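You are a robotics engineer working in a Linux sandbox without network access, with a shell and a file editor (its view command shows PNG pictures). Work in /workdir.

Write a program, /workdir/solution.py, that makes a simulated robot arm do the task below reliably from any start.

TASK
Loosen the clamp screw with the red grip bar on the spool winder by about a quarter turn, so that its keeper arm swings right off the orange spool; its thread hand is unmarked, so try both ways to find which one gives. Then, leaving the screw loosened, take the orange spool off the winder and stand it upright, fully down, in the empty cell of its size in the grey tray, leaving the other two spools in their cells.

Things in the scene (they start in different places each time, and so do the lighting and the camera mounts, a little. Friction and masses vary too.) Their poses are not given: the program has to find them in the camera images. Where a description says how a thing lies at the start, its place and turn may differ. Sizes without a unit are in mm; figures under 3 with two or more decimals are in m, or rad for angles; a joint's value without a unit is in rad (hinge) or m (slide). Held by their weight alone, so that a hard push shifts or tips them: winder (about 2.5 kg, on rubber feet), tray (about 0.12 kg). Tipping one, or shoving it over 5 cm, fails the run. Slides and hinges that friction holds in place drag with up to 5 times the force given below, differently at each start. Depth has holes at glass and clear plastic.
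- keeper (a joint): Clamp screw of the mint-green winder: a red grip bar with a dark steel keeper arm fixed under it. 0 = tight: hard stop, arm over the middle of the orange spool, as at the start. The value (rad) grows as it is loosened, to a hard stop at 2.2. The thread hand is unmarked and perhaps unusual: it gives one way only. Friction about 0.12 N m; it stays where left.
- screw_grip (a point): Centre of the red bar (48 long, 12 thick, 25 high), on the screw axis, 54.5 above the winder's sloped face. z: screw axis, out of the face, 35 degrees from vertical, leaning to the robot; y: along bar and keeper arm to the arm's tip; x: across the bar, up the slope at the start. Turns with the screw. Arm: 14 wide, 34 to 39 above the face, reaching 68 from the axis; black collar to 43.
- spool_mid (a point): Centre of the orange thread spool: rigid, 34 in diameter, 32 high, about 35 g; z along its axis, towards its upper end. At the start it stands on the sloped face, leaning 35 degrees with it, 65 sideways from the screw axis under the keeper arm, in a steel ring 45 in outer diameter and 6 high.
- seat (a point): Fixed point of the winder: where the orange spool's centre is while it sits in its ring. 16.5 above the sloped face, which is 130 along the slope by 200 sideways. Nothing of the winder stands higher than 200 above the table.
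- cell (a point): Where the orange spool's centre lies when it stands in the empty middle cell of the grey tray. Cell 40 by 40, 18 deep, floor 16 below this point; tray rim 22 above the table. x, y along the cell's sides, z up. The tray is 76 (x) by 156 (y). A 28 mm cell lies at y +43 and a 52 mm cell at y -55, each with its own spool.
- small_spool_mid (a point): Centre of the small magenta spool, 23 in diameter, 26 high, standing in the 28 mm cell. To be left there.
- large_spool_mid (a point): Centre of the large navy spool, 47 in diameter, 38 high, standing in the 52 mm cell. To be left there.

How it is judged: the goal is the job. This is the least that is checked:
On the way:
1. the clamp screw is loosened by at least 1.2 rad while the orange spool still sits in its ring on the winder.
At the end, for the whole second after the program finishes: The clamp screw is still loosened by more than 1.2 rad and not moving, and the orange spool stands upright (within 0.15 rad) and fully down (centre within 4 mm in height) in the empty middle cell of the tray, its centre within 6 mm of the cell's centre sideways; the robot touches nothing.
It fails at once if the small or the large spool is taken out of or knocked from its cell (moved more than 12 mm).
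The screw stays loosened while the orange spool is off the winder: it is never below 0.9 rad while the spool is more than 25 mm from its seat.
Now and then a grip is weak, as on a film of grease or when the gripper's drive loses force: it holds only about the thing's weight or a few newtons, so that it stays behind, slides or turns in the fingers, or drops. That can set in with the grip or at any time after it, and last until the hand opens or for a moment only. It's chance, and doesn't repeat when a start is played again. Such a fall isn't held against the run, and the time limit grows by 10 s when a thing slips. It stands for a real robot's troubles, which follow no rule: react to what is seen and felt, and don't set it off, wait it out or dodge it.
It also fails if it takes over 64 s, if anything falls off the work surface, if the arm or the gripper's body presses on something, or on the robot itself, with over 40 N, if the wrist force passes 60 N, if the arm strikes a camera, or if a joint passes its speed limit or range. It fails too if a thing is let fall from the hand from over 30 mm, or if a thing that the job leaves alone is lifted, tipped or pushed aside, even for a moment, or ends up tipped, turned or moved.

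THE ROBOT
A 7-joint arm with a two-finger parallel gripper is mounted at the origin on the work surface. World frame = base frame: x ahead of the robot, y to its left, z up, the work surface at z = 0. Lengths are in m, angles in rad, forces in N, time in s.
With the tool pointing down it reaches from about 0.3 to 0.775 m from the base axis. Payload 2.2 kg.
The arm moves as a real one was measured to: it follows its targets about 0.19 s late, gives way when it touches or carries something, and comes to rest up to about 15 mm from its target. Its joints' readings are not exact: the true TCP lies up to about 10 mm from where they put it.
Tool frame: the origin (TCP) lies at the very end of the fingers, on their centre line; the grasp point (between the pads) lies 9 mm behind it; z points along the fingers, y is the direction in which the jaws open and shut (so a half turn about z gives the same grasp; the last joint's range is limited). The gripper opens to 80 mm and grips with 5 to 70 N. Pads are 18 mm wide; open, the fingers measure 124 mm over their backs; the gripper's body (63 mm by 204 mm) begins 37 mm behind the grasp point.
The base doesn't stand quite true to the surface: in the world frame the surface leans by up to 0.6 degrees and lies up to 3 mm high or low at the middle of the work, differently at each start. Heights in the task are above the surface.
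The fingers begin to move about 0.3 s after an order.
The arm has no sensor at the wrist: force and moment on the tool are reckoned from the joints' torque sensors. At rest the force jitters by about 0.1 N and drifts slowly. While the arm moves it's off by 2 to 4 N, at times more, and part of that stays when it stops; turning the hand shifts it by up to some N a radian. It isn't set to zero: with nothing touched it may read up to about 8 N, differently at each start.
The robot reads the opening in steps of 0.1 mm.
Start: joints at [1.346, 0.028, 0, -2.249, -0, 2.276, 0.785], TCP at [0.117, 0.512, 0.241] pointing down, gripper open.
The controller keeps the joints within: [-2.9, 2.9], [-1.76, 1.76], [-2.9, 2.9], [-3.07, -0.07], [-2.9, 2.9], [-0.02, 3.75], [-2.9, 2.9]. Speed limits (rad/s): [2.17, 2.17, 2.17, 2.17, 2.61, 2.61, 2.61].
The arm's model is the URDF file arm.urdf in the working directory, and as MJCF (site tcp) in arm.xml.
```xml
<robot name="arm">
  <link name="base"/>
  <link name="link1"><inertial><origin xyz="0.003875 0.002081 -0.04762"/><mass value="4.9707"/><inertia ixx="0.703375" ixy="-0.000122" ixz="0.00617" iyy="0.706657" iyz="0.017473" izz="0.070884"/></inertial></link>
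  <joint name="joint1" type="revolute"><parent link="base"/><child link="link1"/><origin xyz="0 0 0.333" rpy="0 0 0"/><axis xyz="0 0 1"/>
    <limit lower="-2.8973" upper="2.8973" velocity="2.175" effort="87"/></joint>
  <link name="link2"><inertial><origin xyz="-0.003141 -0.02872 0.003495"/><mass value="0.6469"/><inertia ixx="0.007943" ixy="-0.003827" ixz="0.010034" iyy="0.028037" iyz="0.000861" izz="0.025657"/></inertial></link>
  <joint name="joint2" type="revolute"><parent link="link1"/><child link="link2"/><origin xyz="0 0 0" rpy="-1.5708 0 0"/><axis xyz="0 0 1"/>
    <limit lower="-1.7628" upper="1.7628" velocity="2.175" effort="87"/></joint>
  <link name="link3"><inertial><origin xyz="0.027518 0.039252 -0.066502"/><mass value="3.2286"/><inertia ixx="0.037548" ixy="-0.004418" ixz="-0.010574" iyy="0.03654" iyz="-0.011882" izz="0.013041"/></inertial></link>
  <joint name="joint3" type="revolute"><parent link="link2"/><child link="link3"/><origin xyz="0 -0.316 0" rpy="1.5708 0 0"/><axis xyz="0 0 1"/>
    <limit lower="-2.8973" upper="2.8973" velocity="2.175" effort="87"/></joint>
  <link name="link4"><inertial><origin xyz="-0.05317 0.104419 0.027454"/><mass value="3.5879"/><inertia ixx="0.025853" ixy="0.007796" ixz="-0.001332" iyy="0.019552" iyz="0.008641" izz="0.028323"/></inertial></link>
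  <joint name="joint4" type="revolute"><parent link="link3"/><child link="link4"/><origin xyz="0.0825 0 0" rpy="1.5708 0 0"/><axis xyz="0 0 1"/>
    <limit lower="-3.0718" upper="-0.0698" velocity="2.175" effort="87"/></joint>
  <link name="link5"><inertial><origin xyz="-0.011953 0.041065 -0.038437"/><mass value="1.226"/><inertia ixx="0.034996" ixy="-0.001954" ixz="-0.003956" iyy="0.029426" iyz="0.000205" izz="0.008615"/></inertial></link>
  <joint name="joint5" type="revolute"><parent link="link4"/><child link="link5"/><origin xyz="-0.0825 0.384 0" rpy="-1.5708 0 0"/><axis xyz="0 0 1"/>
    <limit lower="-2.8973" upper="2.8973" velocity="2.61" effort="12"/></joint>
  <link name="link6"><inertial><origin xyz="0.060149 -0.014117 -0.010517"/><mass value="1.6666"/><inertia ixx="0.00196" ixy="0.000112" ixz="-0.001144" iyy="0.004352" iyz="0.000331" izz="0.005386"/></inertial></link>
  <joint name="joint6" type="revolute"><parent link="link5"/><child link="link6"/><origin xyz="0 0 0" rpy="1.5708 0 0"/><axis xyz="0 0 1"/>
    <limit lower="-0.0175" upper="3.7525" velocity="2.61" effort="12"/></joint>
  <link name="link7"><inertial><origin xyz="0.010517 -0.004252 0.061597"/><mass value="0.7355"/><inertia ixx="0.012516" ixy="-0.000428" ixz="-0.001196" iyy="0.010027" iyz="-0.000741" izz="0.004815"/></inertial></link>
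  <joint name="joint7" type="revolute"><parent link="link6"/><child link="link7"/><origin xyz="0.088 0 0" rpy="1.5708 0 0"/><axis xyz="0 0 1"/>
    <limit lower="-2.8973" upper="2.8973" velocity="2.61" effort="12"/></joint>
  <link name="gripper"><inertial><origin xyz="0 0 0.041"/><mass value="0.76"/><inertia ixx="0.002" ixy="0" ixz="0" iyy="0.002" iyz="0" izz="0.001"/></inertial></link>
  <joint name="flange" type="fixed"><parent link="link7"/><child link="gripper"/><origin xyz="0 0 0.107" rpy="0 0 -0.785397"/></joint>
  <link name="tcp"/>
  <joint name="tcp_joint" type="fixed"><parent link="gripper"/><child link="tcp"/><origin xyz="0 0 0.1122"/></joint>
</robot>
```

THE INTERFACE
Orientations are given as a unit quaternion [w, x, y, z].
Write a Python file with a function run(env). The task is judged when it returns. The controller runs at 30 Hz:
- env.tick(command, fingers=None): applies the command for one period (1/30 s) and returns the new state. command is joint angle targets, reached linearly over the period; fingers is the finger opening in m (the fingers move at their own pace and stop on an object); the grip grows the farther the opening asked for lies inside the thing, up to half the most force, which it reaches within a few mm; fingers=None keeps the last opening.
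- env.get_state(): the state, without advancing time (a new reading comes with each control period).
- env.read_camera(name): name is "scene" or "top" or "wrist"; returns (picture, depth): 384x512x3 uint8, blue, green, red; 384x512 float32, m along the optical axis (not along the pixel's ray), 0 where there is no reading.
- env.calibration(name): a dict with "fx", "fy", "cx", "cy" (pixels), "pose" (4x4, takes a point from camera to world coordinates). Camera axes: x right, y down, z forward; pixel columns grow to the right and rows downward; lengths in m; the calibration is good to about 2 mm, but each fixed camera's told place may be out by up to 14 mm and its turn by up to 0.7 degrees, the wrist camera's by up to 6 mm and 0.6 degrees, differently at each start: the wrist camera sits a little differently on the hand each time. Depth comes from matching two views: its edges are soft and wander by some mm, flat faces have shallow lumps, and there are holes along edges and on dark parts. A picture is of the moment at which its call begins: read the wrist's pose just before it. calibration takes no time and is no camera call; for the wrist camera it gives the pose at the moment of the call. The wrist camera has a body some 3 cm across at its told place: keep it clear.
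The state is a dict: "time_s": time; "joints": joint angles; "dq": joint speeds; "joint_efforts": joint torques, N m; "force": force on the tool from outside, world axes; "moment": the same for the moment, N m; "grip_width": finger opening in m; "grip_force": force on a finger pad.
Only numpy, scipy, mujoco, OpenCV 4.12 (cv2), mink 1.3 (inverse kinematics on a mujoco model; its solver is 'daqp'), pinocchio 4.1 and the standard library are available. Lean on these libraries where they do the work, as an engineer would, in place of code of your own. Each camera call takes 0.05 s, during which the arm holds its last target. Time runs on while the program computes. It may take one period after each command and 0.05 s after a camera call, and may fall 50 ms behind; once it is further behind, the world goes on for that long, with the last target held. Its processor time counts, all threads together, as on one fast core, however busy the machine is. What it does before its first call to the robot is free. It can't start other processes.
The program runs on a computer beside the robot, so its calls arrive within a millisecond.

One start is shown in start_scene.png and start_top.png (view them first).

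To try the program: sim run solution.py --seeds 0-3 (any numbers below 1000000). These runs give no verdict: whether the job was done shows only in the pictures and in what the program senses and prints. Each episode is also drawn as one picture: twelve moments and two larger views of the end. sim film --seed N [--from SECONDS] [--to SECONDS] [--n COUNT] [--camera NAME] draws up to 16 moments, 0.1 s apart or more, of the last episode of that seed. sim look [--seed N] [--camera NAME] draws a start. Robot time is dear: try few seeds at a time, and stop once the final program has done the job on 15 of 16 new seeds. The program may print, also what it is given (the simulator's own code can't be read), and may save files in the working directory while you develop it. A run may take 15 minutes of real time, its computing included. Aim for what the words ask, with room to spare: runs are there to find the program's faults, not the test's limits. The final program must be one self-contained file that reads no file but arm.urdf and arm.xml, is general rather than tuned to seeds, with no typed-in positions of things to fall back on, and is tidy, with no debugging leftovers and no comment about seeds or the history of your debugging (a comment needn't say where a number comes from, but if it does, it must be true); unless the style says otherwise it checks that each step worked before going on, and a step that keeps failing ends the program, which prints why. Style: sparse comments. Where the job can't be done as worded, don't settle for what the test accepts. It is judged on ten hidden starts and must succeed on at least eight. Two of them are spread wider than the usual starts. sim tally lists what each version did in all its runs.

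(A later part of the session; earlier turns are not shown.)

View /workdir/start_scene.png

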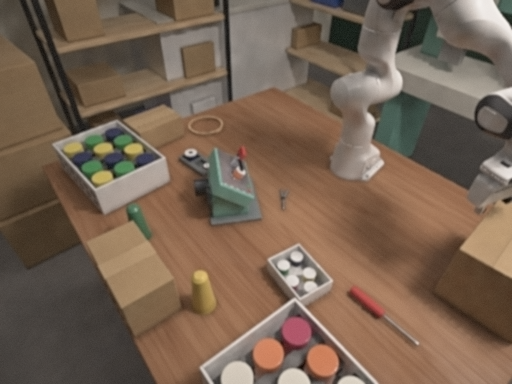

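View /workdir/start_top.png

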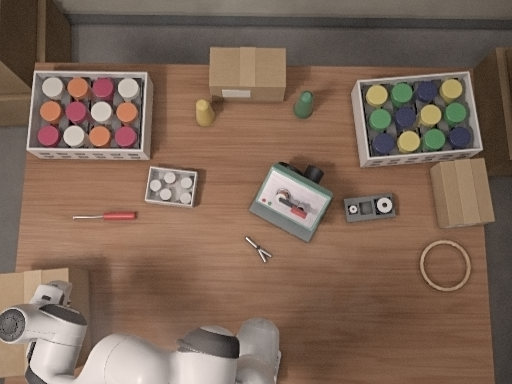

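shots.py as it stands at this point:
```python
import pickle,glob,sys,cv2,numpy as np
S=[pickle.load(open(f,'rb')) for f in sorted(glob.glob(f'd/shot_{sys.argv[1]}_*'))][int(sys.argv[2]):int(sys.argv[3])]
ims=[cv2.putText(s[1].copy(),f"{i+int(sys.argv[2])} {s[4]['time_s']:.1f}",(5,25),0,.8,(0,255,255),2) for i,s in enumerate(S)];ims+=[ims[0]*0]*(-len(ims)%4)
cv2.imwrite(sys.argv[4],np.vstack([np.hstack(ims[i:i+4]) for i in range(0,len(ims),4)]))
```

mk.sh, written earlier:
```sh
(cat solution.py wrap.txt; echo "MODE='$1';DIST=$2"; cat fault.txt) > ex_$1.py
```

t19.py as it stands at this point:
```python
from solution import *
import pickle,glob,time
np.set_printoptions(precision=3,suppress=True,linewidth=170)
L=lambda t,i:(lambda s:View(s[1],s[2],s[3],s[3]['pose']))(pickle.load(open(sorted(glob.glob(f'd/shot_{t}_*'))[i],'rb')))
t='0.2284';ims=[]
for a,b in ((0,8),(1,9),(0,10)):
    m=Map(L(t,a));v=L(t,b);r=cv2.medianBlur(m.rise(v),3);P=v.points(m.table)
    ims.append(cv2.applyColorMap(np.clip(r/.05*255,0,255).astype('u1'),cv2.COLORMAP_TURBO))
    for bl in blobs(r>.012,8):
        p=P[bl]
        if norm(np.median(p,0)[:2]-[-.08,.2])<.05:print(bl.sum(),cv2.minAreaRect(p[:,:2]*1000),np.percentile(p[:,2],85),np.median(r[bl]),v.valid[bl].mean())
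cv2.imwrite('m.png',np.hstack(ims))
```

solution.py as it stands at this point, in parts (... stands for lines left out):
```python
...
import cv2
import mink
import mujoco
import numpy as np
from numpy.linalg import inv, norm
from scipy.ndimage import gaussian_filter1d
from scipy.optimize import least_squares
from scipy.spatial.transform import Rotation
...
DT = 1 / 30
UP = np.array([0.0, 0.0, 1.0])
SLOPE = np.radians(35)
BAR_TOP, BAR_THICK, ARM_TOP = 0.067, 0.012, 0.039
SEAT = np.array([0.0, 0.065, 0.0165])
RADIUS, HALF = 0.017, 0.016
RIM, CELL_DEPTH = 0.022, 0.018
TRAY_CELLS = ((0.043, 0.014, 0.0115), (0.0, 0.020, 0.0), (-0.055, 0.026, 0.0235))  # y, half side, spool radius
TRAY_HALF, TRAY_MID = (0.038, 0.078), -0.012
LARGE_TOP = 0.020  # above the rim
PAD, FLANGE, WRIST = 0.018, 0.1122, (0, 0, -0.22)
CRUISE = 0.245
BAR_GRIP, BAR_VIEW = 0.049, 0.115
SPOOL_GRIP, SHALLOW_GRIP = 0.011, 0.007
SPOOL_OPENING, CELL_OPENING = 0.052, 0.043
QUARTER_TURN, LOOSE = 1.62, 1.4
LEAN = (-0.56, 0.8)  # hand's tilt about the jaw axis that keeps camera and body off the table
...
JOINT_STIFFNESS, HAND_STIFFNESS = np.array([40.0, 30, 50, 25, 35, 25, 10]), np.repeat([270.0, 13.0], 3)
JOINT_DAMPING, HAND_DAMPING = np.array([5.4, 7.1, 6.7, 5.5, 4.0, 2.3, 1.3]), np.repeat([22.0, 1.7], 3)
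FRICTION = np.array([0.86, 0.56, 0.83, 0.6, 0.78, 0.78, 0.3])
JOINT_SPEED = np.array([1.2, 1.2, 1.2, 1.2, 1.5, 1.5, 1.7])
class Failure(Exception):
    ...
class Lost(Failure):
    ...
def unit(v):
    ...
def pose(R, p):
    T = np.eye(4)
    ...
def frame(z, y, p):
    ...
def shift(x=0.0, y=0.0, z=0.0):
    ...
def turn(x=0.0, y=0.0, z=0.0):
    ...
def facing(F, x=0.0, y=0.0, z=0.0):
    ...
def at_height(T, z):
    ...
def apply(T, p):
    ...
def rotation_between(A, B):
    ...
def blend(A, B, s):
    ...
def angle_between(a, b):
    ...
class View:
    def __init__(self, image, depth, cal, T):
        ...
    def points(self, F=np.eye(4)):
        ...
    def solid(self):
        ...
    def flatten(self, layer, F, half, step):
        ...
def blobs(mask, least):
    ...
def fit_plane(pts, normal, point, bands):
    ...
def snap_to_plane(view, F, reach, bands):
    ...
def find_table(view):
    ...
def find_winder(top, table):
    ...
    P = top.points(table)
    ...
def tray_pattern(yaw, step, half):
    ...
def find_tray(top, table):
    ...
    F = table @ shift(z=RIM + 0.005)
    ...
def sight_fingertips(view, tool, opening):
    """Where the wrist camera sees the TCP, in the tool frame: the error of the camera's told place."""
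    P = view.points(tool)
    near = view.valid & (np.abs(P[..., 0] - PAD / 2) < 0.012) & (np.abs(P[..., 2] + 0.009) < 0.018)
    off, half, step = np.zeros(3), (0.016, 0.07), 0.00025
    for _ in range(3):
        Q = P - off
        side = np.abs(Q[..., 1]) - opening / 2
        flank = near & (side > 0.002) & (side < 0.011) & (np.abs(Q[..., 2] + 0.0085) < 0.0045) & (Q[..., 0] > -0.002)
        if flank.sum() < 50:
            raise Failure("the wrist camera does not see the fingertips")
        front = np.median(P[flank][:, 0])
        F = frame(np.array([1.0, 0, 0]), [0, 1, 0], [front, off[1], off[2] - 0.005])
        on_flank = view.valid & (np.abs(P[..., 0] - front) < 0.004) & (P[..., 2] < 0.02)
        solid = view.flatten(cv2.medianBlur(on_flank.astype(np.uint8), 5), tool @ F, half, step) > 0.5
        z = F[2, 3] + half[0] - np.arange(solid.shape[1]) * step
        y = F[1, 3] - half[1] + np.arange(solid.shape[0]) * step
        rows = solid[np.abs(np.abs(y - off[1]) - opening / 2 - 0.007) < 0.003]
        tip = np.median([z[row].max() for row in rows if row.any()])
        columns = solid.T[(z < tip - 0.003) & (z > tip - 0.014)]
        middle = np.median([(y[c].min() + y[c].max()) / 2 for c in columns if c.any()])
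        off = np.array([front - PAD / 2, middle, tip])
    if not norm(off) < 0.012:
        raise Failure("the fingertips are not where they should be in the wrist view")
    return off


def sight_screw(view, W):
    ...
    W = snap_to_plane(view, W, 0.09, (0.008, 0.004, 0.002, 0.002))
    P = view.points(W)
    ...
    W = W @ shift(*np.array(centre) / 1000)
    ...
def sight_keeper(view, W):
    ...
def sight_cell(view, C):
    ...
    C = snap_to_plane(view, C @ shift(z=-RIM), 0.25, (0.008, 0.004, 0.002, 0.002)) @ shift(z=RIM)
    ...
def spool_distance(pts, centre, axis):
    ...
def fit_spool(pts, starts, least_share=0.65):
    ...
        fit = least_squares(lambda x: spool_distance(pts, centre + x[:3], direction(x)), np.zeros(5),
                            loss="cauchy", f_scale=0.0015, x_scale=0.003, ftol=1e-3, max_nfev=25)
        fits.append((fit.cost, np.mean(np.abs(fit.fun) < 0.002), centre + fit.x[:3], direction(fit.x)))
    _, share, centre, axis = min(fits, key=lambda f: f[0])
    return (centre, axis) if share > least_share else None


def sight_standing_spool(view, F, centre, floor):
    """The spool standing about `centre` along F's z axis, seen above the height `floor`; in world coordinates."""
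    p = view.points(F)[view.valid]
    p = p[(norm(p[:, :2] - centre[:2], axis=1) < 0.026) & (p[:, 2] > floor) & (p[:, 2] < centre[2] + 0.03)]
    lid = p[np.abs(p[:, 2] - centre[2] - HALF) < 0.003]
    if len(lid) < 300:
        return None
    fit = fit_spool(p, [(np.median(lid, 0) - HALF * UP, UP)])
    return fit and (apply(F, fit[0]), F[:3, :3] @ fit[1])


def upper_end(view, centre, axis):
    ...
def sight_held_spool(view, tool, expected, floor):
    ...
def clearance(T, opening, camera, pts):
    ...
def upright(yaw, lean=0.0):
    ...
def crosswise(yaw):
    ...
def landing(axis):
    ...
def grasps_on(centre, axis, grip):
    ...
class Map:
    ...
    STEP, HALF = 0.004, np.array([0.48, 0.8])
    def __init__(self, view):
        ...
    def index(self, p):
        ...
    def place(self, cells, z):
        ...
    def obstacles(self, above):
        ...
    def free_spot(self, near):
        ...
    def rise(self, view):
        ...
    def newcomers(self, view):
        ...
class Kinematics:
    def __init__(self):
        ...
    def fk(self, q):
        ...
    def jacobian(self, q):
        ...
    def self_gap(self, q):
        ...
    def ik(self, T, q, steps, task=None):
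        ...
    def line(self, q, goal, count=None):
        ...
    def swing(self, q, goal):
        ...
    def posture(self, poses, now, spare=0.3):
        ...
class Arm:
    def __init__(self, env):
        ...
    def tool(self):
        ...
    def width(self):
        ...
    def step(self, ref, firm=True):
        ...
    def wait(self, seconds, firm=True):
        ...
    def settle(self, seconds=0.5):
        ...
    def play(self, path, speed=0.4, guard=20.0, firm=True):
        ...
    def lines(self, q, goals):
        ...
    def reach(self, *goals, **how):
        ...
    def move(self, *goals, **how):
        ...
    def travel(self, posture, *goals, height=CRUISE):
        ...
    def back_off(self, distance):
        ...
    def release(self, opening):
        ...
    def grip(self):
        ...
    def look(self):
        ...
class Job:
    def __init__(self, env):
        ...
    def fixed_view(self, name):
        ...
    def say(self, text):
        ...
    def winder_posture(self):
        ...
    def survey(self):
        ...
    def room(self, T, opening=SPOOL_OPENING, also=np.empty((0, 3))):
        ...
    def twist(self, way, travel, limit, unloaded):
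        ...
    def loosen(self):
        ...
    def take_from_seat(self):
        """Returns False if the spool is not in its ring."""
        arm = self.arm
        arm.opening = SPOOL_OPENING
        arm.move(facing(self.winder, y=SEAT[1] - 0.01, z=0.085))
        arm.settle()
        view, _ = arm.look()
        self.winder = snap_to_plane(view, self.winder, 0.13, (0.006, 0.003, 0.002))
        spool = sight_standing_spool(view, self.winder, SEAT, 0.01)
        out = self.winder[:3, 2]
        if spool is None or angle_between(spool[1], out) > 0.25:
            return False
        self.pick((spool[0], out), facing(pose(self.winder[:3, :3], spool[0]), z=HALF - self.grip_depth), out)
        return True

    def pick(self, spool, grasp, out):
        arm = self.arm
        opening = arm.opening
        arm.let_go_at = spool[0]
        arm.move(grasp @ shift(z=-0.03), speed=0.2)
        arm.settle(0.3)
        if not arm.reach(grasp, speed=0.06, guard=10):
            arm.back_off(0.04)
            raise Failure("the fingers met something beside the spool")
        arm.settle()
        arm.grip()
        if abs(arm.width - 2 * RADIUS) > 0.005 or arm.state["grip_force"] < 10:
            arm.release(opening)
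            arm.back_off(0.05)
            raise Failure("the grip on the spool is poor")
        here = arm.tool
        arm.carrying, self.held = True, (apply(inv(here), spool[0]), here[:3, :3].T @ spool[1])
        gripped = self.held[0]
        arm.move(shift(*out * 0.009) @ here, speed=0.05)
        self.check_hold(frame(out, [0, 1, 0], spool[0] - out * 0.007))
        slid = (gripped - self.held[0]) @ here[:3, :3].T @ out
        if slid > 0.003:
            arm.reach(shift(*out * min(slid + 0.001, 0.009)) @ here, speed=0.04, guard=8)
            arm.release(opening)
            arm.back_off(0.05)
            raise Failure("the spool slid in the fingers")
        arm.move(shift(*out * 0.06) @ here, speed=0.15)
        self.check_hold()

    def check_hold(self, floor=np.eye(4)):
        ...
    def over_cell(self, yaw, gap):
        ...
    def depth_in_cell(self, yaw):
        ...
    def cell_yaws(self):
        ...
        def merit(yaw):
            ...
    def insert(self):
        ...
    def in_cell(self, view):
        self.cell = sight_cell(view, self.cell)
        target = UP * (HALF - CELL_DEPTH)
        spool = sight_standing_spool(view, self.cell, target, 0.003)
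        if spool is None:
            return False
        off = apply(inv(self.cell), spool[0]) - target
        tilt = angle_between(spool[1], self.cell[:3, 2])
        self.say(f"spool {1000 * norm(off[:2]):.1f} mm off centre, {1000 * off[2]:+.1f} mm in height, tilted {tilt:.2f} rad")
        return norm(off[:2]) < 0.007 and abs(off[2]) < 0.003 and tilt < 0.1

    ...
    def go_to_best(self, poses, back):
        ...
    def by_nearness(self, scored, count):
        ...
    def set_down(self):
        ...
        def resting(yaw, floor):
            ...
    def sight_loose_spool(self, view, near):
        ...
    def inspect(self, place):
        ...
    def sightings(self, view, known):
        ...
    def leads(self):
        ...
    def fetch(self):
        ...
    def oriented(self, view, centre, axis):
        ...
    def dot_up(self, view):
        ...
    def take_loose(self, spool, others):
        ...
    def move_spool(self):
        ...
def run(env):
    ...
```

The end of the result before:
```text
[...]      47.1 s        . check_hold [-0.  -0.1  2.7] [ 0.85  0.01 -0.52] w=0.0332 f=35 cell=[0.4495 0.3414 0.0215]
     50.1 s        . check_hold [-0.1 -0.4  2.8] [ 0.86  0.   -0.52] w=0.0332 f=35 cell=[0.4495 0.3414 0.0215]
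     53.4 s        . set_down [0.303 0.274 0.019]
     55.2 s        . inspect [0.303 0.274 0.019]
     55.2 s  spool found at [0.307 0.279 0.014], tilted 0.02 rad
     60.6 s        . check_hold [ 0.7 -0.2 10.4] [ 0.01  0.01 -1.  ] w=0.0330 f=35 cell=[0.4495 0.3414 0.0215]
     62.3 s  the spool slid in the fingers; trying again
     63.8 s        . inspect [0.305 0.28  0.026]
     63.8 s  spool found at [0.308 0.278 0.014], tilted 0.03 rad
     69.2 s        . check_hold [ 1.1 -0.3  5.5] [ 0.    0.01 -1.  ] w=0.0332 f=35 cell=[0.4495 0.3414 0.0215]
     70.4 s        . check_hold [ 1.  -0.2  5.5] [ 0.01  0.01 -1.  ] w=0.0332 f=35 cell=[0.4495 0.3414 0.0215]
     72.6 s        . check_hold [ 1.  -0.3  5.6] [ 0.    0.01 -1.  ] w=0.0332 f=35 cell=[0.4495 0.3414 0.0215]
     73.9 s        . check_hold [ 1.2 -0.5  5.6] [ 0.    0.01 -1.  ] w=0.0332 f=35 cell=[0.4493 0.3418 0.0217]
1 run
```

```bash
cd /workdir; python shots.py 0.2295 5 17 m.png
```

View /workdir/m.png

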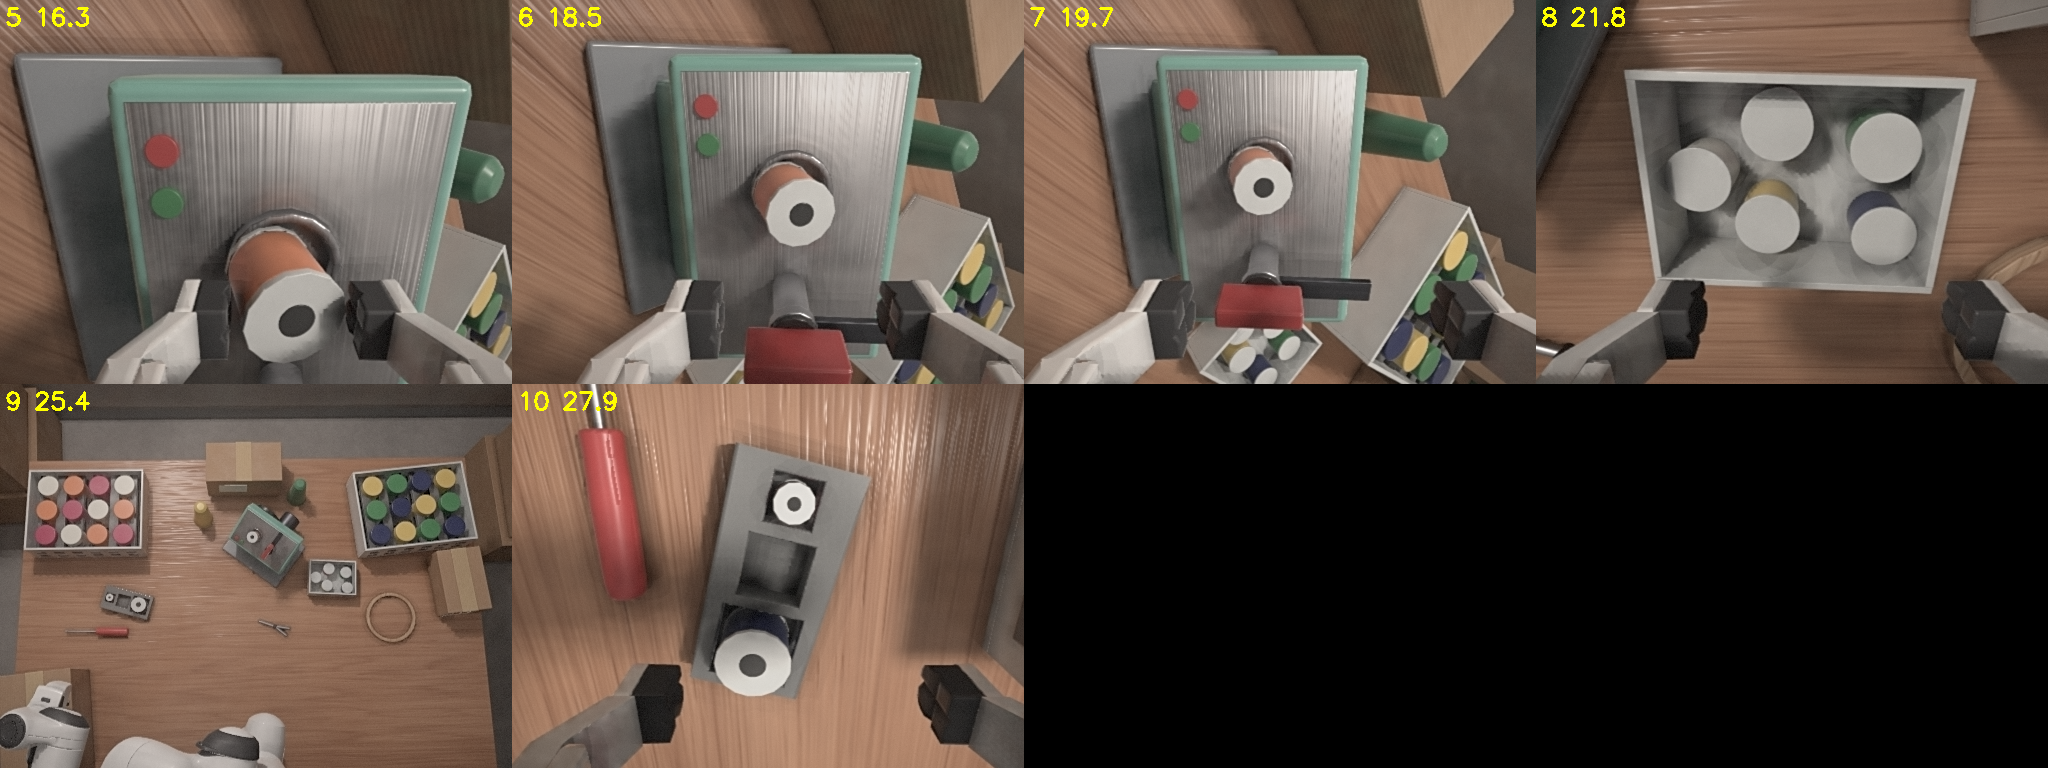

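```bash
cd /workdir; python - <<'E'
exec(open('ed.py').read())
between("    p = p[(norm(p[:, :2] - centre[:2], axis=1) < 0.026)","    return fit and (apply(F",'''    p = p[(norm(p[:, :2] - centre[:2], axis=1) < reach) & (p[:, 2] > floor) & (p[:, 2] < centre[2] + 0.04)]
    lid = p[p[:, 2] > centre[2] + HALF - 0.004]
    if len(lid) < 300:
        return None
    fit = fit_spool(p, [(np.median(lid, 0) - HALF * UP, UP)])
''')
rep("def sight_standing_spool(view, F, centre, floor):","def sight_standing_spool(view, F, centre, floor, reach):")
rep("SEAT, 0.01)","SEAT, 0.01, 0.035)")
rep("target, 0.003)","target, 0.003, 0.026)")
between("        if spool is None or angle_between(spool[1], out) > 0.25:","    def pick(",'''        if spool is None or angle_between(spool[1], out) > 0.8:
            return False
        # After a slip it may be perched on the ring; the hand then leans part of the way with it.
        centre, axis = spool
        tilt = angle_between(axis, out)
        along = out if tilt < 0.08 else unit(out + min(1, 0.3 / tilt) * (axis - out))
        self.pick(spool, facing(frame(along, self.winder[:3, 1], centre + HALF * axis), z=-self.grip_depth), out)
        return True

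''')
rep("arm.move(shift(*out * 0.009) @ here, speed=0.05)","arm.move(shift(*out * 0.005) @ here, speed=0.04)")
rep('''            arm.reach(shift(*out * min(slid + 0.001, 0.009)) @ here, speed=0.04, guard=8)
''','')
rep('''        arm.move(shift(*out * 0.06) @ here, speed=0.15)
''','''        arm.move(shift(*out * 0.06) @ here, speed=0.1)
''')
rep("self.check_hold(frame(out, [0, 1, 0], spool[0] - out * 0.007))","self.check_hold(frame(out, [0, 1, 0], spool[0] - out * 0.008))")
save()
E
cat > t23.py <<'E'
from solution import *
import pickle,glob
np.set_printoptions(precision=4,suppress=True,linewidth=170)
L=lambda t,i:(lambda s:View(s[1],s[2],s[3],s[3]['pose']))(pickle.load(open(sorted(glob.glob(f'd/shot_{t}_*'))[i],'rb')))
t='0.2295';top=L(t,0);W=find_winder(top,find_table(top));W,a=sight_screw(L(t,2),W);W=W@turn(z=a)
for i in (4,6):
    v=L(t,i);W=snap_to_plane(v,W,.13,(.006,.003,.002));s=sight_standing_spool(v,W,SEAT,.01,.035);print(apply(inv(W),s[0]),s[1]@W[:3,:3])
E
python t23.py; sed -i "s/MODE=='lift' and norm(d)>.003/MODE=='lift' and norm(d)>DIST/" fault.txt; sh mk.sh lift -1; sim run ex_lift.py --seeds 15 | grep -v -e cell_yaws -e drawn;  sh mk.sh lift 0.0052; sim run ex_lift.py --seeds 21 | grep -v -e cell_yaws -e drawn; cat solution.py | sed -n '/^class Job/,$p'
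```

```text
[-0.0009  0.0625  0.0151] [ 0.0091 -0.0111  0.9999]
[-0.0005  0.0628  0.0186] [0.2544 0.0042 0.9671]
seed 15: ran (31.2 s, 0.43 s of it while the program computed)
  peaks (forces smoothed over 0.04 s; joint_speed as a share of its limit): {'wrist_N': 5.26, 'joint_speed': 0.65}
  printed:
    tag 0.1916
      7.2 s        . twist 1 False w=0.0118 f=35
      9.8 s        . twist -1 True w=0.0118 f=35
     12.0 s  keeper arm at -1.60 rad
    INJECT 15.7 [0.565 0.024 0.144]
     16.2 s        . check_hold [ 1.  -1.   9.8] [ 0.01 -0.   -1.  ] w=0.0399 f=0 cell=[0.437  0.294  0.0261]
     17.5 s  the spool slid in the fingers; trying again
     21.3 s        . check_hold [ 0.9 -0.1  5.6] [ 0. -0. -1.] w=0.0332 f=35 cell=[0.437  0.294  0.0261]
     22.6 s        . check_hold [1.  0.2 5.5] [-0.01 -0.   -1.  ] w=0.0332 f=35 cell=[0.437  0.294  0.0261]
     24.9 s        . check_hold [0.9 0.1 5.6] [-0.  0. -1.] w=0.0332 f=35 cell=[0.437  0.294  0.0261]
     26.3 s        . check_hold [0.8 0.2 5.6] [ 0. -0. -1.] w=0.0332 f=35 cell=[0.4358 0.2999 0.0189]
     29.8 s  spool 1.0 mm off centre, -0.0 mm in height, tilted 0.01 rad
     29.8 s  done
1 run
seed 21: ran (43.6 s, 1.57 s of it while the program computed)
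  peaks (forces smoothed over 0.04 s; joint_speed as a share of its limit): {'wrist_N': 7.58, 'joint_speed': 0.65}
  printed:
    tag 0.2295
      7.0 s        . twist 1 False w=0.0118 f=35
      9.5 s        . twist -1 True w=0.0118 f=35
     11.8 s  keeper arm at -1.57 rad
     16.2 s        . check_hold [-0.7  0.1  5.5] [ 0.01  0.   -1.  ] w=0.0332 f=35 cell=[0.4758 0.4096 0.0328]
    INJECT 16.5 [ 0.637 -0.002  0.155]
     17.4 s  the spool slipped out of the fingers; trying again
     21.2 s        . inspect [ 0.517 -0.275  0.024]
     27.7 s        . inspect [0.505 0.094 0.025]
     27.7 s  spool found at [0.506 0.096 0.018], tilted 0.02 rad
     33.3 s        . check_hold [0.2 0.1 5.6] [ 0.01 -0.   -1.  ] w=0.0332 f=35 cell=[0.4758 0.4096 0.0328]
     34.5 s        . check_hold [0.2 0.1 5.6] [ 0.01  0.   -1.  ] w=0.0332 f=35 cell=[0.4758 0.4096 0.0328]
     37.1 s        . check_hold [0.2 0.  5.7] [ 0. -0. -1.] w=0.0332 f=35 cell=[0.4758 0.4096 0.0328]
     38.6 s        . check_hold [0.2 0.2 5.6] [ 0.01  0.   -1.  ] w=0.0332 f=35 cell=[0.4698 0.4139 0.0238]
     42.1 s  spool 1.1 mm off centre, -0.0 mm in height, tilted 0.01 rad
     42.1 s  done
1 run
class Job:
    def __init__(self, env):
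        self.env = env
        self.arm = Arm(env)
        self.home = self.arm.ref.copy()
        self.top_error = np.eye(4)
        self.winder = self.cell = self.map = self.obstacles = self.first_scene = None
        self.grip_depth = SPOOL_GRIP
        self.held = (UP * (HALF - SPOOL_GRIP), -UP)

    def fixed_view(self, name):
        cal = self.env.calibration(name)
        return View(*self.env.read_camera(name), cal, (self.top_error if name == "top" else np.eye(4)) @ cal["pose"])

    def say(self, text):
        print(f"{self.arm.state['time_s']:5.1f} s  {text}")

    def winder_posture(self):
        W = self.winder
        poses = [facing(W, z=BAR_VIEW), facing(W, z=BAR_GRIP), facing(W, y=SEAT[1], z=0.09), facing(W, y=SEAT[1], z=0.02)]
        return self.arm.kin.posture(poses, self.arm.ref, spare=QUARTER_TURN + 0.25)[1]

    def survey(self):
        arm = self.arm
        top, self.first_scene = self.fixed_view("top"), self.fixed_view("scene")
        table = find_table(top)
        self.winder, cell = find_winder(top, table), find_tray(top, table)
        posture = self.winder_posture()
        arm.move(shift(z=0.04) @ arm.tool)
        arm.travel(posture)
        arm.settle()
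        view, tool = arm.look()
        arm.eye = shift(*-sight_fingertips(view, tool, arm.width)) @ arm.eye
        view.T = tool @ arm.eye
        W, angle = sight_screw(view, self.winder)
        self.top_error = shift(*(W[:3, 3] - self.winder[:3, 3]))
        self.winder = W @ turn(z=angle)
        top.T = self.top_error @ top.T
        self.cell = self.top_error @ cell
        self.map = Map(top)
        self.obstacles = self.map.obstacles(0.055)

    def room(self, T, opening=SPOOL_OPENING, also=np.empty((0, 3))):
        near = self.obstacles[(np.abs(self.obstacles[:, :2] - T[:2, 3]) < 0.3).all(1)]
        return clearance(T, opening, self.arm.eye[:3, 3], np.vstack([near, also]))

    # The clamp screw

    def twist(self, way, travel, limit, unloaded):
        """Turn the gripped bar, slowly until it gives; stops after `travel` or at the torque limit."""
        arm = self.arm
        start, width = arm.state["joints"][6], arm.width
        rate = load = turned = 0.0
        for _ in range(round(4 / DT)):
            pried = max(arm.width - width, 0) / (0.7 * PAD)
            turned = (start - arm.state["joints"][6]) * way - pried
            load += 0.6 * ((arm.state["moment"] - unloaded["moment"]) @ arm.tool[:3, 2] * way - load)
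            moving = turned > 0.06
            lag = (arm.state["joints"][6] - arm.ref[6]) * way
            stalled = load > limit and lag > 0.03 + 0.1 * rate  # the moment reading alone is too noisy
            if turned > travel - 0.02 or stalled or pried > 0.25:
                break
            rate = min(rate + 3 * DT, 0.9 if moving else 0.22, 0.15 + 3 * (travel - turned))
            push = arm.state["force"] - unloaded["force"]
            give = 0.004 * DT * (push - np.clip(push, -3, 3)) * moving
            ref = arm.kin.ik(shift(*give) @ arm.kin.fk(arm.ref), arm.ref, 1)
            ref[6] = np.clip(ref[6] - way * rate * DT, -2.8, 2.8)
            arm.step(ref, False)
        gave = turned > 0.1
        arm.ref[6] = arm.state["joints"][6] if gave else start
        arm.wait(0.2 if gave else 0.4, False)
        return gave

    def loosen(self):
        arm, angle = self.arm, 0.0
        for attempt in range(4):
            bar = self.winder @ turn(z=angle)
            arm.opening = 0.036
            arm.move(facing(bar, z=BAR_TOP + 0.012))
            arm.settle(0.3)
            if arm.reach(facing(bar, z=BAR_GRIP), speed=0.07, guard=14):
                arm.settle(0.3)
                arm.grip()
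                unloaded = {key: np.array(arm.state[key]) for key in ("force", "moment")}
                if abs(arm.width - BAR_THICK) < 0.004:
                    for way in (np.sign(angle),) if abs(angle) > 0.12 else (1, -1):
                        if self.twist(way, QUARTER_TURN - angle * way, 0.85 + 0.15 * attempt, unloaded):
                            break
                arm.release(0.03)
            arm.opening = SPOOL_OPENING
            arm.move(arm.tool @ shift(z=-0.04), facing(self.winder, z=BAR_VIEW))
            arm.settle(0.3)
            self.winder, angle = sight_screw(arm.look()[0], self.winder)
            self.say(f"keeper arm at {angle:+.2f} rad")
            if abs(angle) > LOOSE:
                return
        raise Failure("the clamp screw does not come loose")

    # Taking the spool

    def take_from_seat(self):
        """Returns False if the spool is not in its ring."""
        arm = self.arm
        arm.opening = SPOOL_OPENING
        arm.move(facing(self.winder, y=SEAT[1] - 0.01, z=0.085))
        arm.settle()
        view, _ = arm.look()
        self.winder = snap_to_plane(view, self.winder, 0.13, (0.006, 0.003, 0.002))
        spool = sight_standing_spool(view, self.winder, SEAT, 0.01, 0.035)
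        out = self.winder[:3, 2]
        if spool is None or angle_between(spool[1], out) > 0.8:
            return False
        # After a slip it may be perched on the ring; the hand then leans part of the way with it.
        centre, axis = spool
        tilt = angle_between(axis, out)
        along = out if tilt < 0.08 else unit(out + min(1, 0.3 / tilt) * (axis - out))
        self.pick(spool, facing(frame(along, self.winder[:3, 1], centre + HALF * axis), z=-self.grip_depth), out)
        return True

    def pick(self, spool, grasp, out):
        arm = self.arm
        opening = arm.opening
        arm.let_go_at = spool[0]
        arm.move(grasp @ shift(z=-0.03), speed=0.2)
        arm.settle(0.3)
        if not arm.reach(grasp, speed=0.06, guard=10):
            arm.back_off(0.04)
            raise Failure("the fingers met something beside the spool")
        arm.settle()
        arm.grip()
        if abs(arm.width - 2 * RADIUS) > 0.005 or arm.state["grip_force"] < 10:
            arm.release(opening)
            arm.back_off(0.05)
            raise Failure("the grip on the spool is poor")
        here = arm.tool
        arm.carrying, self.held = True, (apply(inv(here), spool[0]), here[:3, :3].T @ spool[1])
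        gripped = self.held[0]
        arm.move(shift(*out * 0.005) @ here, speed=0.04)
        self.check_hold(frame(out, [0, 1, 0], spool[0] - out * 0.008))
        slid = (gripped - self.held[0]) @ here[:3, :3].T @ out
        if slid > 0.003:
            arm.release(opening)
            arm.back_off(0.05)
            raise Failure("the spool slid in the fingers")
        arm.move(shift(*out * 0.06) @ here, speed=0.1)
        self.check_hold()

    def check_hold(self, floor=np.eye(4)):
        arm = self.arm
        arm.settle(0.3)
        view, tool = arm.look()
        held = sight_held_spool(view, tool, self.held, floor) if arm.carrying else None
        if held is None:
            arm.wait(0.4 * arm.carrying)
            raise Failure("the spool is not seen in the fingers" if arm.carrying else "the spool slipped out of the fingers")
        self.held = held
        return view

    # Standing it in the cell

    def over_cell(self, yaw, gap):
        """Tool pose that holds the spool upright with its foot `gap` above the rim."""
        centre, axis = self.held
        return self.cell @ turn(z=yaw) @ shift(z=gap + HALF) @ inv(frame(axis * [1, 0, 1], [1, 0, 0], centre))

    def depth_in_cell(self, yaw):
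        """How far the held spool can go in before the fingertips reach the rim or the large spool."""
        centre, axis = self.held
        tips = HALF - centre @ axis - PAD / 2 * abs(axis[0])
        depth = min(CELL_DEPTH - 0.0015, tips - 0.002 - LARGE_TOP * crosswise(yaw))
        if angle_between(axis, -UP) > 0.3 or depth < (-0.002 if crosswise(yaw) else 0.009):
            raise Failure("the spool sits badly in the fingers")
        return depth

    def cell_yaws(self):
        """The hand's yaws over the cell that leave it the most room."""
        def merit(yaw):
            T = self.over_cell(yaw, 0.0 if crosswise(yaw) else -CELL_DEPTH)
            return min(self.room(T, CELL_OPENING), 0.022) - 0.01 * min(np.sin(yaw) ** 2, 0.7) - 0.01 * crosswise(yaw)

        scored = sorted(((merit(yaw), yaw) for yaw in np.arange(42) * np.pi / 21), reverse=True)
        best, yaw = scored[0]
        return [yaw] + [other for score, other in scored if np.cos(other - yaw) < -0.8 and score > best - 0.002][:1]

    def insert(self):
        arm, plans = self.arm, []
        for yaw in self.cell_yaws():
            lowest = self.over_cell(yaw, -self.depth_in_cell(yaw))
            plans.append((*arm.kin.posture([at_height(lowest, CRUISE), lowest], arm.ref), yaw))
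        _, posture, yaw = min(plans, key=lambda plan: plan[0])
        arm.travel(posture, self.over_cell(yaw, 0.06))
        self.cell = sight_cell(self.check_hold(), self.cell)
        for _ in range(3):
            gap = max(0.007, 0.005 - self.depth_in_cell(yaw))
            arm.move(self.over_cell(yaw, 0.04), self.over_cell(yaw, gap), speed=0.1, guard=12)
            self.cell = sight_cell(self.check_hold(self.cell @ shift(z=0.004)), self.cell)
            depth = self.depth_in_cell(yaw)
            arm.move(self.over_cell(yaw, gap - 0.002))
            arm.settle()
            free = arm.reach(self.over_cell(yaw, -depth), speed=0.04, guard=8)
            arm.wait(0.2, free)
            reached = HALF - apply(inv(self.cell) @ arm.tool, self.held[0])[2]
            if not arm.carrying or reached > min(0.007, depth - 0.002):
                break
            self.say("the spool caught on the rim")
            arm.move(shift(z=0.02) @ arm.tool, speed=0.1)
            self.check_hold(self.cell @ shift(z=0.004))
        else:
            raise Failure("the spool does not go into the cell")
        arm.release(CELL_OPENING)
        arm.move(shift(z=0.02) @ arm.tool, speed=0.06)
        arm.move(shift(z=0.05) @ arm.kin.fk(arm.ref), speed=0.2)
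        arm.settle(0.3)
        if not self.in_cell(arm.look()[0]):
            raise Failure("the spool does not stand in its cell")

    def in_cell(self, view):
        self.cell = sight_cell(view, self.cell)
        target = UP * (HALF - CELL_DEPTH)
        spool = sight_standing_spool(view, self.cell, target, 0.003, 0.026)
        if spool is None:
            return False
        off = apply(inv(self.cell), spool[0]) - target
        tilt = angle_between(spool[1], self.cell[:3, 2])
        self.say(f"spool {1000 * norm(off[:2]):.1f} mm off centre, {1000 * off[2]:+.1f} mm in height, tilted {tilt:.2f} rad")
        return norm(off[:2]) < 0.007 and abs(off[2]) < 0.003 and tilt < 0.1

    # Recovery after a slip

    def go_to_best(self, poses, back):
        """Travel to `back` short of whichever of the poses the arm reaches most easily; returns that pose."""
        arm = self.arm
        stops = [T @ shift(z=-back) for T in poses]
        a, b = arm.tool[:2, 3], poses[0][:2, 3]
        near = norm(self.obstacles[:, :2] - (a + b) / 2, axis=1) < norm(a - b) / 2 + 0.17
        height = min(np.max(self.obstacles[near, 2], initial=0.055) + 0.07, CRUISE) if min(norm(a), norm(b)) > 0.3 else CRUISE
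        plans = [arm.kin.posture([at_height(stop, max(height, stop[2, 3])), T], arm.ref) for stop, T in zip(stops, poses)]
        best = int(np.argmin([cost for cost, _ in plans]))
        arm.travel(plans[best][1], stops[best], height=height)
        arm.settle()
        return poses[best]

    def by_nearness(self, scored, count):
        """The best few of (score, pose), favouring poses near the hand's present turn."""
        here = self.arm.tool
        ranked = sorted(scored, key=lambda c: 0.03 * norm(rotation_between(here, c[1])) - c[0])
        return [T for score, T in ranked[:count] if score > ranked[0][0] - 0.2]

    def set_down(self):
        """Put the held spool on bare table, standing if the hand can lean far enough."""
        arm = self.arm
        spot = self.map.free_spot(arm.tool[:3, 3])

        def resting(yaw, floor):
            centre, axis = self.held
            lean = landing(axis)[0]
            R = upright(yaw, lean)
            steep = abs(apply(R, axis)[2])
            T = shift(*(floor + UP * (HALF * steep + RADIUS * np.sqrt(max(0, 1 - steep ** 2))) - apply(R, centre))) @ R
            return at_height(T, max(T[2, 3], floor[2] + 0.002 + PAD / 2 * abs(np.sin(lean))))

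        options = [resting(yaw, spot) for yaw in np.arange(0, 2 * np.pi, np.pi / 4)]
        T = self.go_to_best(self.by_nearness([(100 * min(self.room(T), 0.02), T) for T in options], 3), 0.05)
        floor = snap_to_plane(arm.look()[0], shift(*spot), 0.15, (0.008, 0.004, 0.002))[:3, 3]
        try:
            self.check_hold(shift(z=floor[2] + 0.006))
        except Failure:
            if not arm.carrying:
                return
        T = resting(np.arctan2(T[1, 1], T[0, 1]), floor)
        arm.reach(shift(z=0.015) @ T, speed=0.1, guard=10)
        arm.reach(T, speed=0.04, guard=7)
        arm.wait(0.2, False)
        arm.release(0.06)
        arm.back_off(0.05)

    def sight_loose_spool(self, view, near):
        """Centre and axis of the spool lying about `near`, and the other points around it."""
        world = view.points()
        new = self.map.rise(view) > 0.005
        P = view.points(self.cell)
        on_tray = (np.abs(P[..., 0]) < TRAY_HALF[0] + 0.01) & (np.abs(P[..., 1] - TRAY_MID) < TRAY_HALF[1] + 0.01)
        above = view.valid & (P[..., 2] > 0.003)
        for (at, side, _), top in zip(TRAY_CELLS[::2], (0.011, LARGE_TOP + 0.003)):
            above &= (np.hypot(P[..., 0], P[..., 1] - at) > side + 0.001) | (P[..., 2] > top)
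        candidates = np.where(on_tray, above, new) & (norm(world - near, axis=2) < 0.04)
        p = world[candidates]
        if len(p) < 150:
            return None, None
        middle = np.append(np.median(p[:, :2], 0), np.percentile(p[:, 2], 90) - RADIUS)
        p = p[norm(p - middle, axis=1) < 0.034]
        axes = [UP] + [apply(turn(z=a) @ turn(y=t), UP) for a in np.arange(4) * np.pi / 4 for t in (np.pi / 2, 0.7, -0.7)]
        spool = fit_spool(p, [(middle, axis) for axis in axes])
        if spool is None:
            return None, None
        orange = world[candidates & (view.r > 1.3 * view.g) & (view.g > 0.98 * view.b)]
        if (np.abs(spool_distance(orange, *spool)) < 0.003).sum() < 15:
            return None, None
        rest = world[::3, ::3][view.solid()[::3, ::3]]
        table = snap_to_plane(view, shift(*spool[0][:2]), 0.25, (0.008, 0.004, 0.002))
        keep = ((norm(rest - spool[0], axis=1) < 0.15) & (apply(inv(table), rest)[:, 2] > 0.003)
                & (apply(inv(self.arm.tool), rest)[:, 2] > 0.012) & (spool_distance(rest, *spool) > 0.005))
        return spool, rest[keep]

    def inspect(self, place):
        """Wrist view from above the place."""
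        stretch = max(1, 0.33 / norm(place[:2]))
        options = [shift(*place * [stretch, stretch, 1]) @ upright(yaw) for yaw in np.arange(0, 2 * np.pi, np.pi / 2)]
        for height in np.arange(0.09 if stretch == 1 else 0.15, 0.25, 0.03):
            # Prefer a side from which nothing tall blocks the camera's line of sight.
            scored = [(10 * min(norm(self.obstacles - apply(T, [0.04, 0, -0.08]), axis=1).min(), 0.05), T @ shift(z=-height))
                      for T in options if self.room(T @ shift(z=-height), 0.08) > 0.03]
            if scored:
                self.go_to_best(self.by_nearness(scored, 2), 0.0)
                return self.arm.look()[0]
        raise Failure("there is no room to look at the spool")

    def sightings(self, view, known):
        """New things in the view that are within reach and are not the tray's other spools."""
        large = apply(self.cell, [0, TRAY_CELLS[2][0], 0])
        return [p for p in known.newcomers(view) if 0.19 < norm(p[:2]) < 0.8 and norm(p - large) > 0.032]

    def leads(self):
        """Places where the spool may be, best first; the arm moves aside for the last of them."""
        arm = self.arm
        last = arm.let_go_at
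        if last[2] < 0.05:
            yield last
        here = arm.kin.fk(arm.ref)
        arm.move(at_height(here, max(here[2, 3], CRUISE)))
        arm.wait(0.5)
        yield from (self.sightings(arm.look()[0], self.map) or self.sightings(self.fixed_view("top"), self.map)
                    or self.sightings(self.fixed_view("scene"), Map(self.first_scene)))[:1]
        arm.travel(arm.kin.ik(shift(z=0.04) @ arm.kin.fk(self.home), self.home, 10))
        yield from self.sightings(self.fixed_view("top"), self.map)[:2]
        yield self.cell[:3, 3]

    def fetch(self):
        """Find the spool wherever it ended up and take it; returns False if it already stands in its cell."""
        arm = self.arm
        arm.opening = 0.08 if arm.tool[2, 3] > 0.06 else arm.opening
        for place in self.leads():
            view = self.inspect(place)
            at_cell = norm((place - self.cell[:3, 3])[:2]) < 0.09 and self.in_cell(view)
            if at_cell and self.dot_up(view):
                return False
            for near in self.sightings(view, self.map)[:2] + [place]:
                spool, others = self.sight_loose_spool(view, near)
                if spool:
                    self.take_loose(self.oriented(view, *spool), others)
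                    return True
        raise Lost("the spool is nowhere to be seen within reach")

    def oriented(self, view, centre, axis):
        marked = upper_end(view, centre, axis)
        if marked is None:
            aside = axis * [1, 1, 0] * np.sign(axis @ (view.T[:3, 3] - centre))
            self.arm.move(shift(*(0.07 * aside + 0.03 * UP)) @ self.arm.tool)
            self.arm.settle()
            marked = upper_end(self.arm.look()[0], centre, axis)
        return centre, axis * np.copysign(1, axis[2]) if marked is None else marked

    def dot_up(self, view):
        marked = upper_end(view, apply(self.cell, UP * (HALF - CELL_DEPTH)), self.cell[:3, 2])
        return marked is None or marked[2] > 0

    def take_loose(self, spool, others):
        arm = self.arm
        self.say(f"spool found at {spool[0].round(3)}, tilted {angle_between(spool[1], UP):.2f} rad")
        arm.let_go_at = spool[0]
        grasps = [(penalty, T) for penalty, T in grasps_on(*spool, self.grip_depth) if norm(apply(T, WRIST)[:2]) > 0.27]
        for opening in (SPOOL_OPENING, 0.042):
            rooms = [(self.room(T, opening, others), penalty, T) for penalty, T in grasps]
            scored = [(100 * min(room, 0.006) - penalty, T) for room, penalty, T in rooms if room > 0.001]
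            if scored:
                break
        else:
            raise Failure("there is no room to grip the spool")
        arm.opening = opening
        grasp = self.go_to_best(self.by_nearness(scored, 4), 0.055)
        again, _ = self.sight_loose_spool(arm.look()[0], spool[0])
        if again is None or abs(again[1] @ spool[1]) < 0.95 or norm(again[0] - spool[0]) > 0.015:
            raise Failure("the spool has moved")
        self.pick((again[0], spool[1]), shift(*(again[0] - spool[0])) @ grasp, UP)

    def move_spool(self):
        arm, seat = self.arm, apply(self.winder, SEAT)
        arm.let_go_at = seat
        if crosswise(self.cell_yaws()[0]):
            self.grip_depth = SHALLOW_GRIP
        for _ in range(7):
            try:
                if arm.carrying:
                    self.set_down()
                at_winder = norm(arm.let_go_at - seat) < 0.07 and norm(arm.tool[:3, 3] - seat) < 0.15
                if not (at_winder and self.take_from_seat()) and not self.fetch():
                    return
                if angle_between(self.held[1], -UP) < 0.3:
                    return self.insert()
            except Lost:
                raise
            except Failure as reason:
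                self.say(f"{reason}; trying again")
        raise Failure("the spool could not be brought to its cell")


def run(env):
    job = Job(env)
    try:
        job.survey()
        job.loosen()
        job.move_spool()
        job.say("done")
    except Failure as reason:
        job.say(f"stopped: {reason}")
```

```bash
cd /workdir; python - <<'E'
exec(open('ed.py').read())
between("        arm.settle()\n        view, tool = arm.look()\n        arm.eye = shift","        self.top_error = shift(*(W",'''        W, angle = self.look_at_screw(calibrate=True)
''')
rep('''    def room(self''','''    def look_at_screw(self, calibrate=False):
        arm = self.arm
        for y, z in ((0, 0), (-0.025, 0.025), (0.015, 0.04)):
            if z:
                arm.move(facing(self.winder, y=y, z=BAR_VIEW + z))
            arm.settle()
            view, tool = arm.look()
            try:
                if calibrate:
                    arm.eye = shift(*-sight_fingertips(view, tool, arm.width)) @ arm.eye
                    view.T = tool @ arm.eye
                return sight_screw(view, self.winder)
            except Failure as reason:
                self.say(reason)
        raise Failure("the clamp screw cannot be made out")

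    def room(self''')
rep('''            arm.settle(0.3)
            self.winder, angle = sight_screw(arm.look()[0], self.winder)
''','''            self.winder, angle = self.look_at_screw()
''')
rep("norm(off) < 0.012","norm(off) < 0.015")
between("        yield from (self.sightings(arm.look()","        arm.travel(arm.kin.ik(",'''        yield from (self.sightings(self.fixed_view("top"), self.map)
                    or self.sightings(self.fixed_view("scene"), Map(self.first_scene))
                    or self.sightings(arm.look()[0], self.map))[:1]
''')
rep('''        height = min(np.max(self.obstacles[near, 2], initial=0.055) + 0.07, CRUISE) if min(norm(a), norm(b)) > 0.3 else CRUISE
''','''        height = min(np.max(self.obstacles[near, 2], initial=0.055) + 0.07, CRUISE)
        if min(norm(a), norm(b)) < 0.3:
            height = CRUISE
''')
rep('''        return centre, axis * np.copysign(1, axis[2]) if marked is None else marked''','''        return centre, (axis * np.copysign(1, axis[2]) if marked is None else marked)''')
rep("stops after `travel` or at the torque limit.","returns whether it gave before it stalled.")
save()
E
awk 'length>125{print FILENAME": "FNR}' solution.py; wc -l solution.py; sim run solution.py --seeds 100-107 | grep -v drawn
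```

```text
solution.py: 540
1119 solution.py
seed 100: ran (26.64 s, 0.31 s of it while the program computed)
  peaks (forces smoothed over 0.04 s; joint_speed as a share of its limit): {'wrist_N': 5.15, 'joint_speed': 0.65}
  printed:
     11.7 s  keeper arm at -1.60 rad
     25.3 s  spool 0.3 mm off centre, +0.0 mm in height, tilted 0.01 rad
     25.3 s  done
seed 101: ran (26.62 s, 0.46 s of it while the program computed)
  peaks (forces smoothed over 0.04 s; joint_speed as a share of its limit): {'wrist_N': 5.29, 'joint_speed': 0.65}
  printed:
     11.8 s  keeper arm at -1.61 rad
     25.2 s  spool 0.4 mm off centre, -0.1 mm in height, tilted 0.01 rad
     25.2 s  done
seed 102: ran (27.02 s, 0.46 s of it while the program computed)
  peaks (forces smoothed over 0.04 s; joint_speed as a share of its limit): {'wrist_N': 7.15, 'joint_speed': 0.65}
  printed:
     12.0 s  keeper arm at -1.61 rad
     25.6 s  spool 0.9 mm off centre, -0.1 mm in height, tilted 0.00 rad
     25.6 s  done
seed 103: ran (26.88 s, 0.48 s of it while the program computed)
  peaks (forces smoothed over 0.04 s; joint_speed as a share of its limit): {'wrist_N': 7.28, 'joint_speed': 0.65}
  printed:
     11.7 s  keeper arm at -1.61 rad
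     25.5 s  spool 0.6 mm off centre, +0.1 mm in height, tilted 0.01 rad
     25.5 s  done
seed 104: ran (27.22 s, 0.49 s of it while the program computed)
  peaks (forces smoothed over 0.04 s; joint_speed as a share of its limit): {'wrist_N': 7.22, 'joint_speed': 0.65}
  printed:
     12.1 s  keeper arm at -1.63 rad
     25.8 s  spool 0.8 mm off centre, +0.1 mm in height, tilted 0.01 rad
     25.8 s  done
seed 105: ran (25.81 s, 0.51 s of it while the program computed)
  peaks (forces smoothed over 0.04 s; joint_speed as a share of its limit): {'wrist_N': 6.28, 'joint_speed': 0.65}
  printed:
     11.8 s  keeper arm at -1.60 rad
     24.4 s  spool 1.3 mm off centre, -0.1 mm in height, tilted 0.01 rad
     24.4 s  done
seed 106: ran (27.33 s, 0.43 s of it while the program computed)
  peaks (forces smoothed over 0.04 s; joint_speed as a share of its limit): {'wrist_N': 3.31, 'joint_speed': 0.65}
  printed:
     12.0 s  keeper arm at -1.61 rad
     25.9 s  spool 0.9 mm off centre, +0.1 mm in height, tilted 0.01 rad
     25.9 s  done
seed 107: ran (26.02 s, 0.33 s of it while the program computed)
  peaks (forces smoothed over 0.04 s; joint_speed as a share of its limit): {'wrist_N': 6.7, 'joint_speed': 0.66}
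  printed:
     11.8 s  keeper arm at -1.60 rad
     24.6 s  spool 1.1 mm off centre, -0.0 mm in height, tilted 0.00 rad
     24.6 s  done
8 run
```

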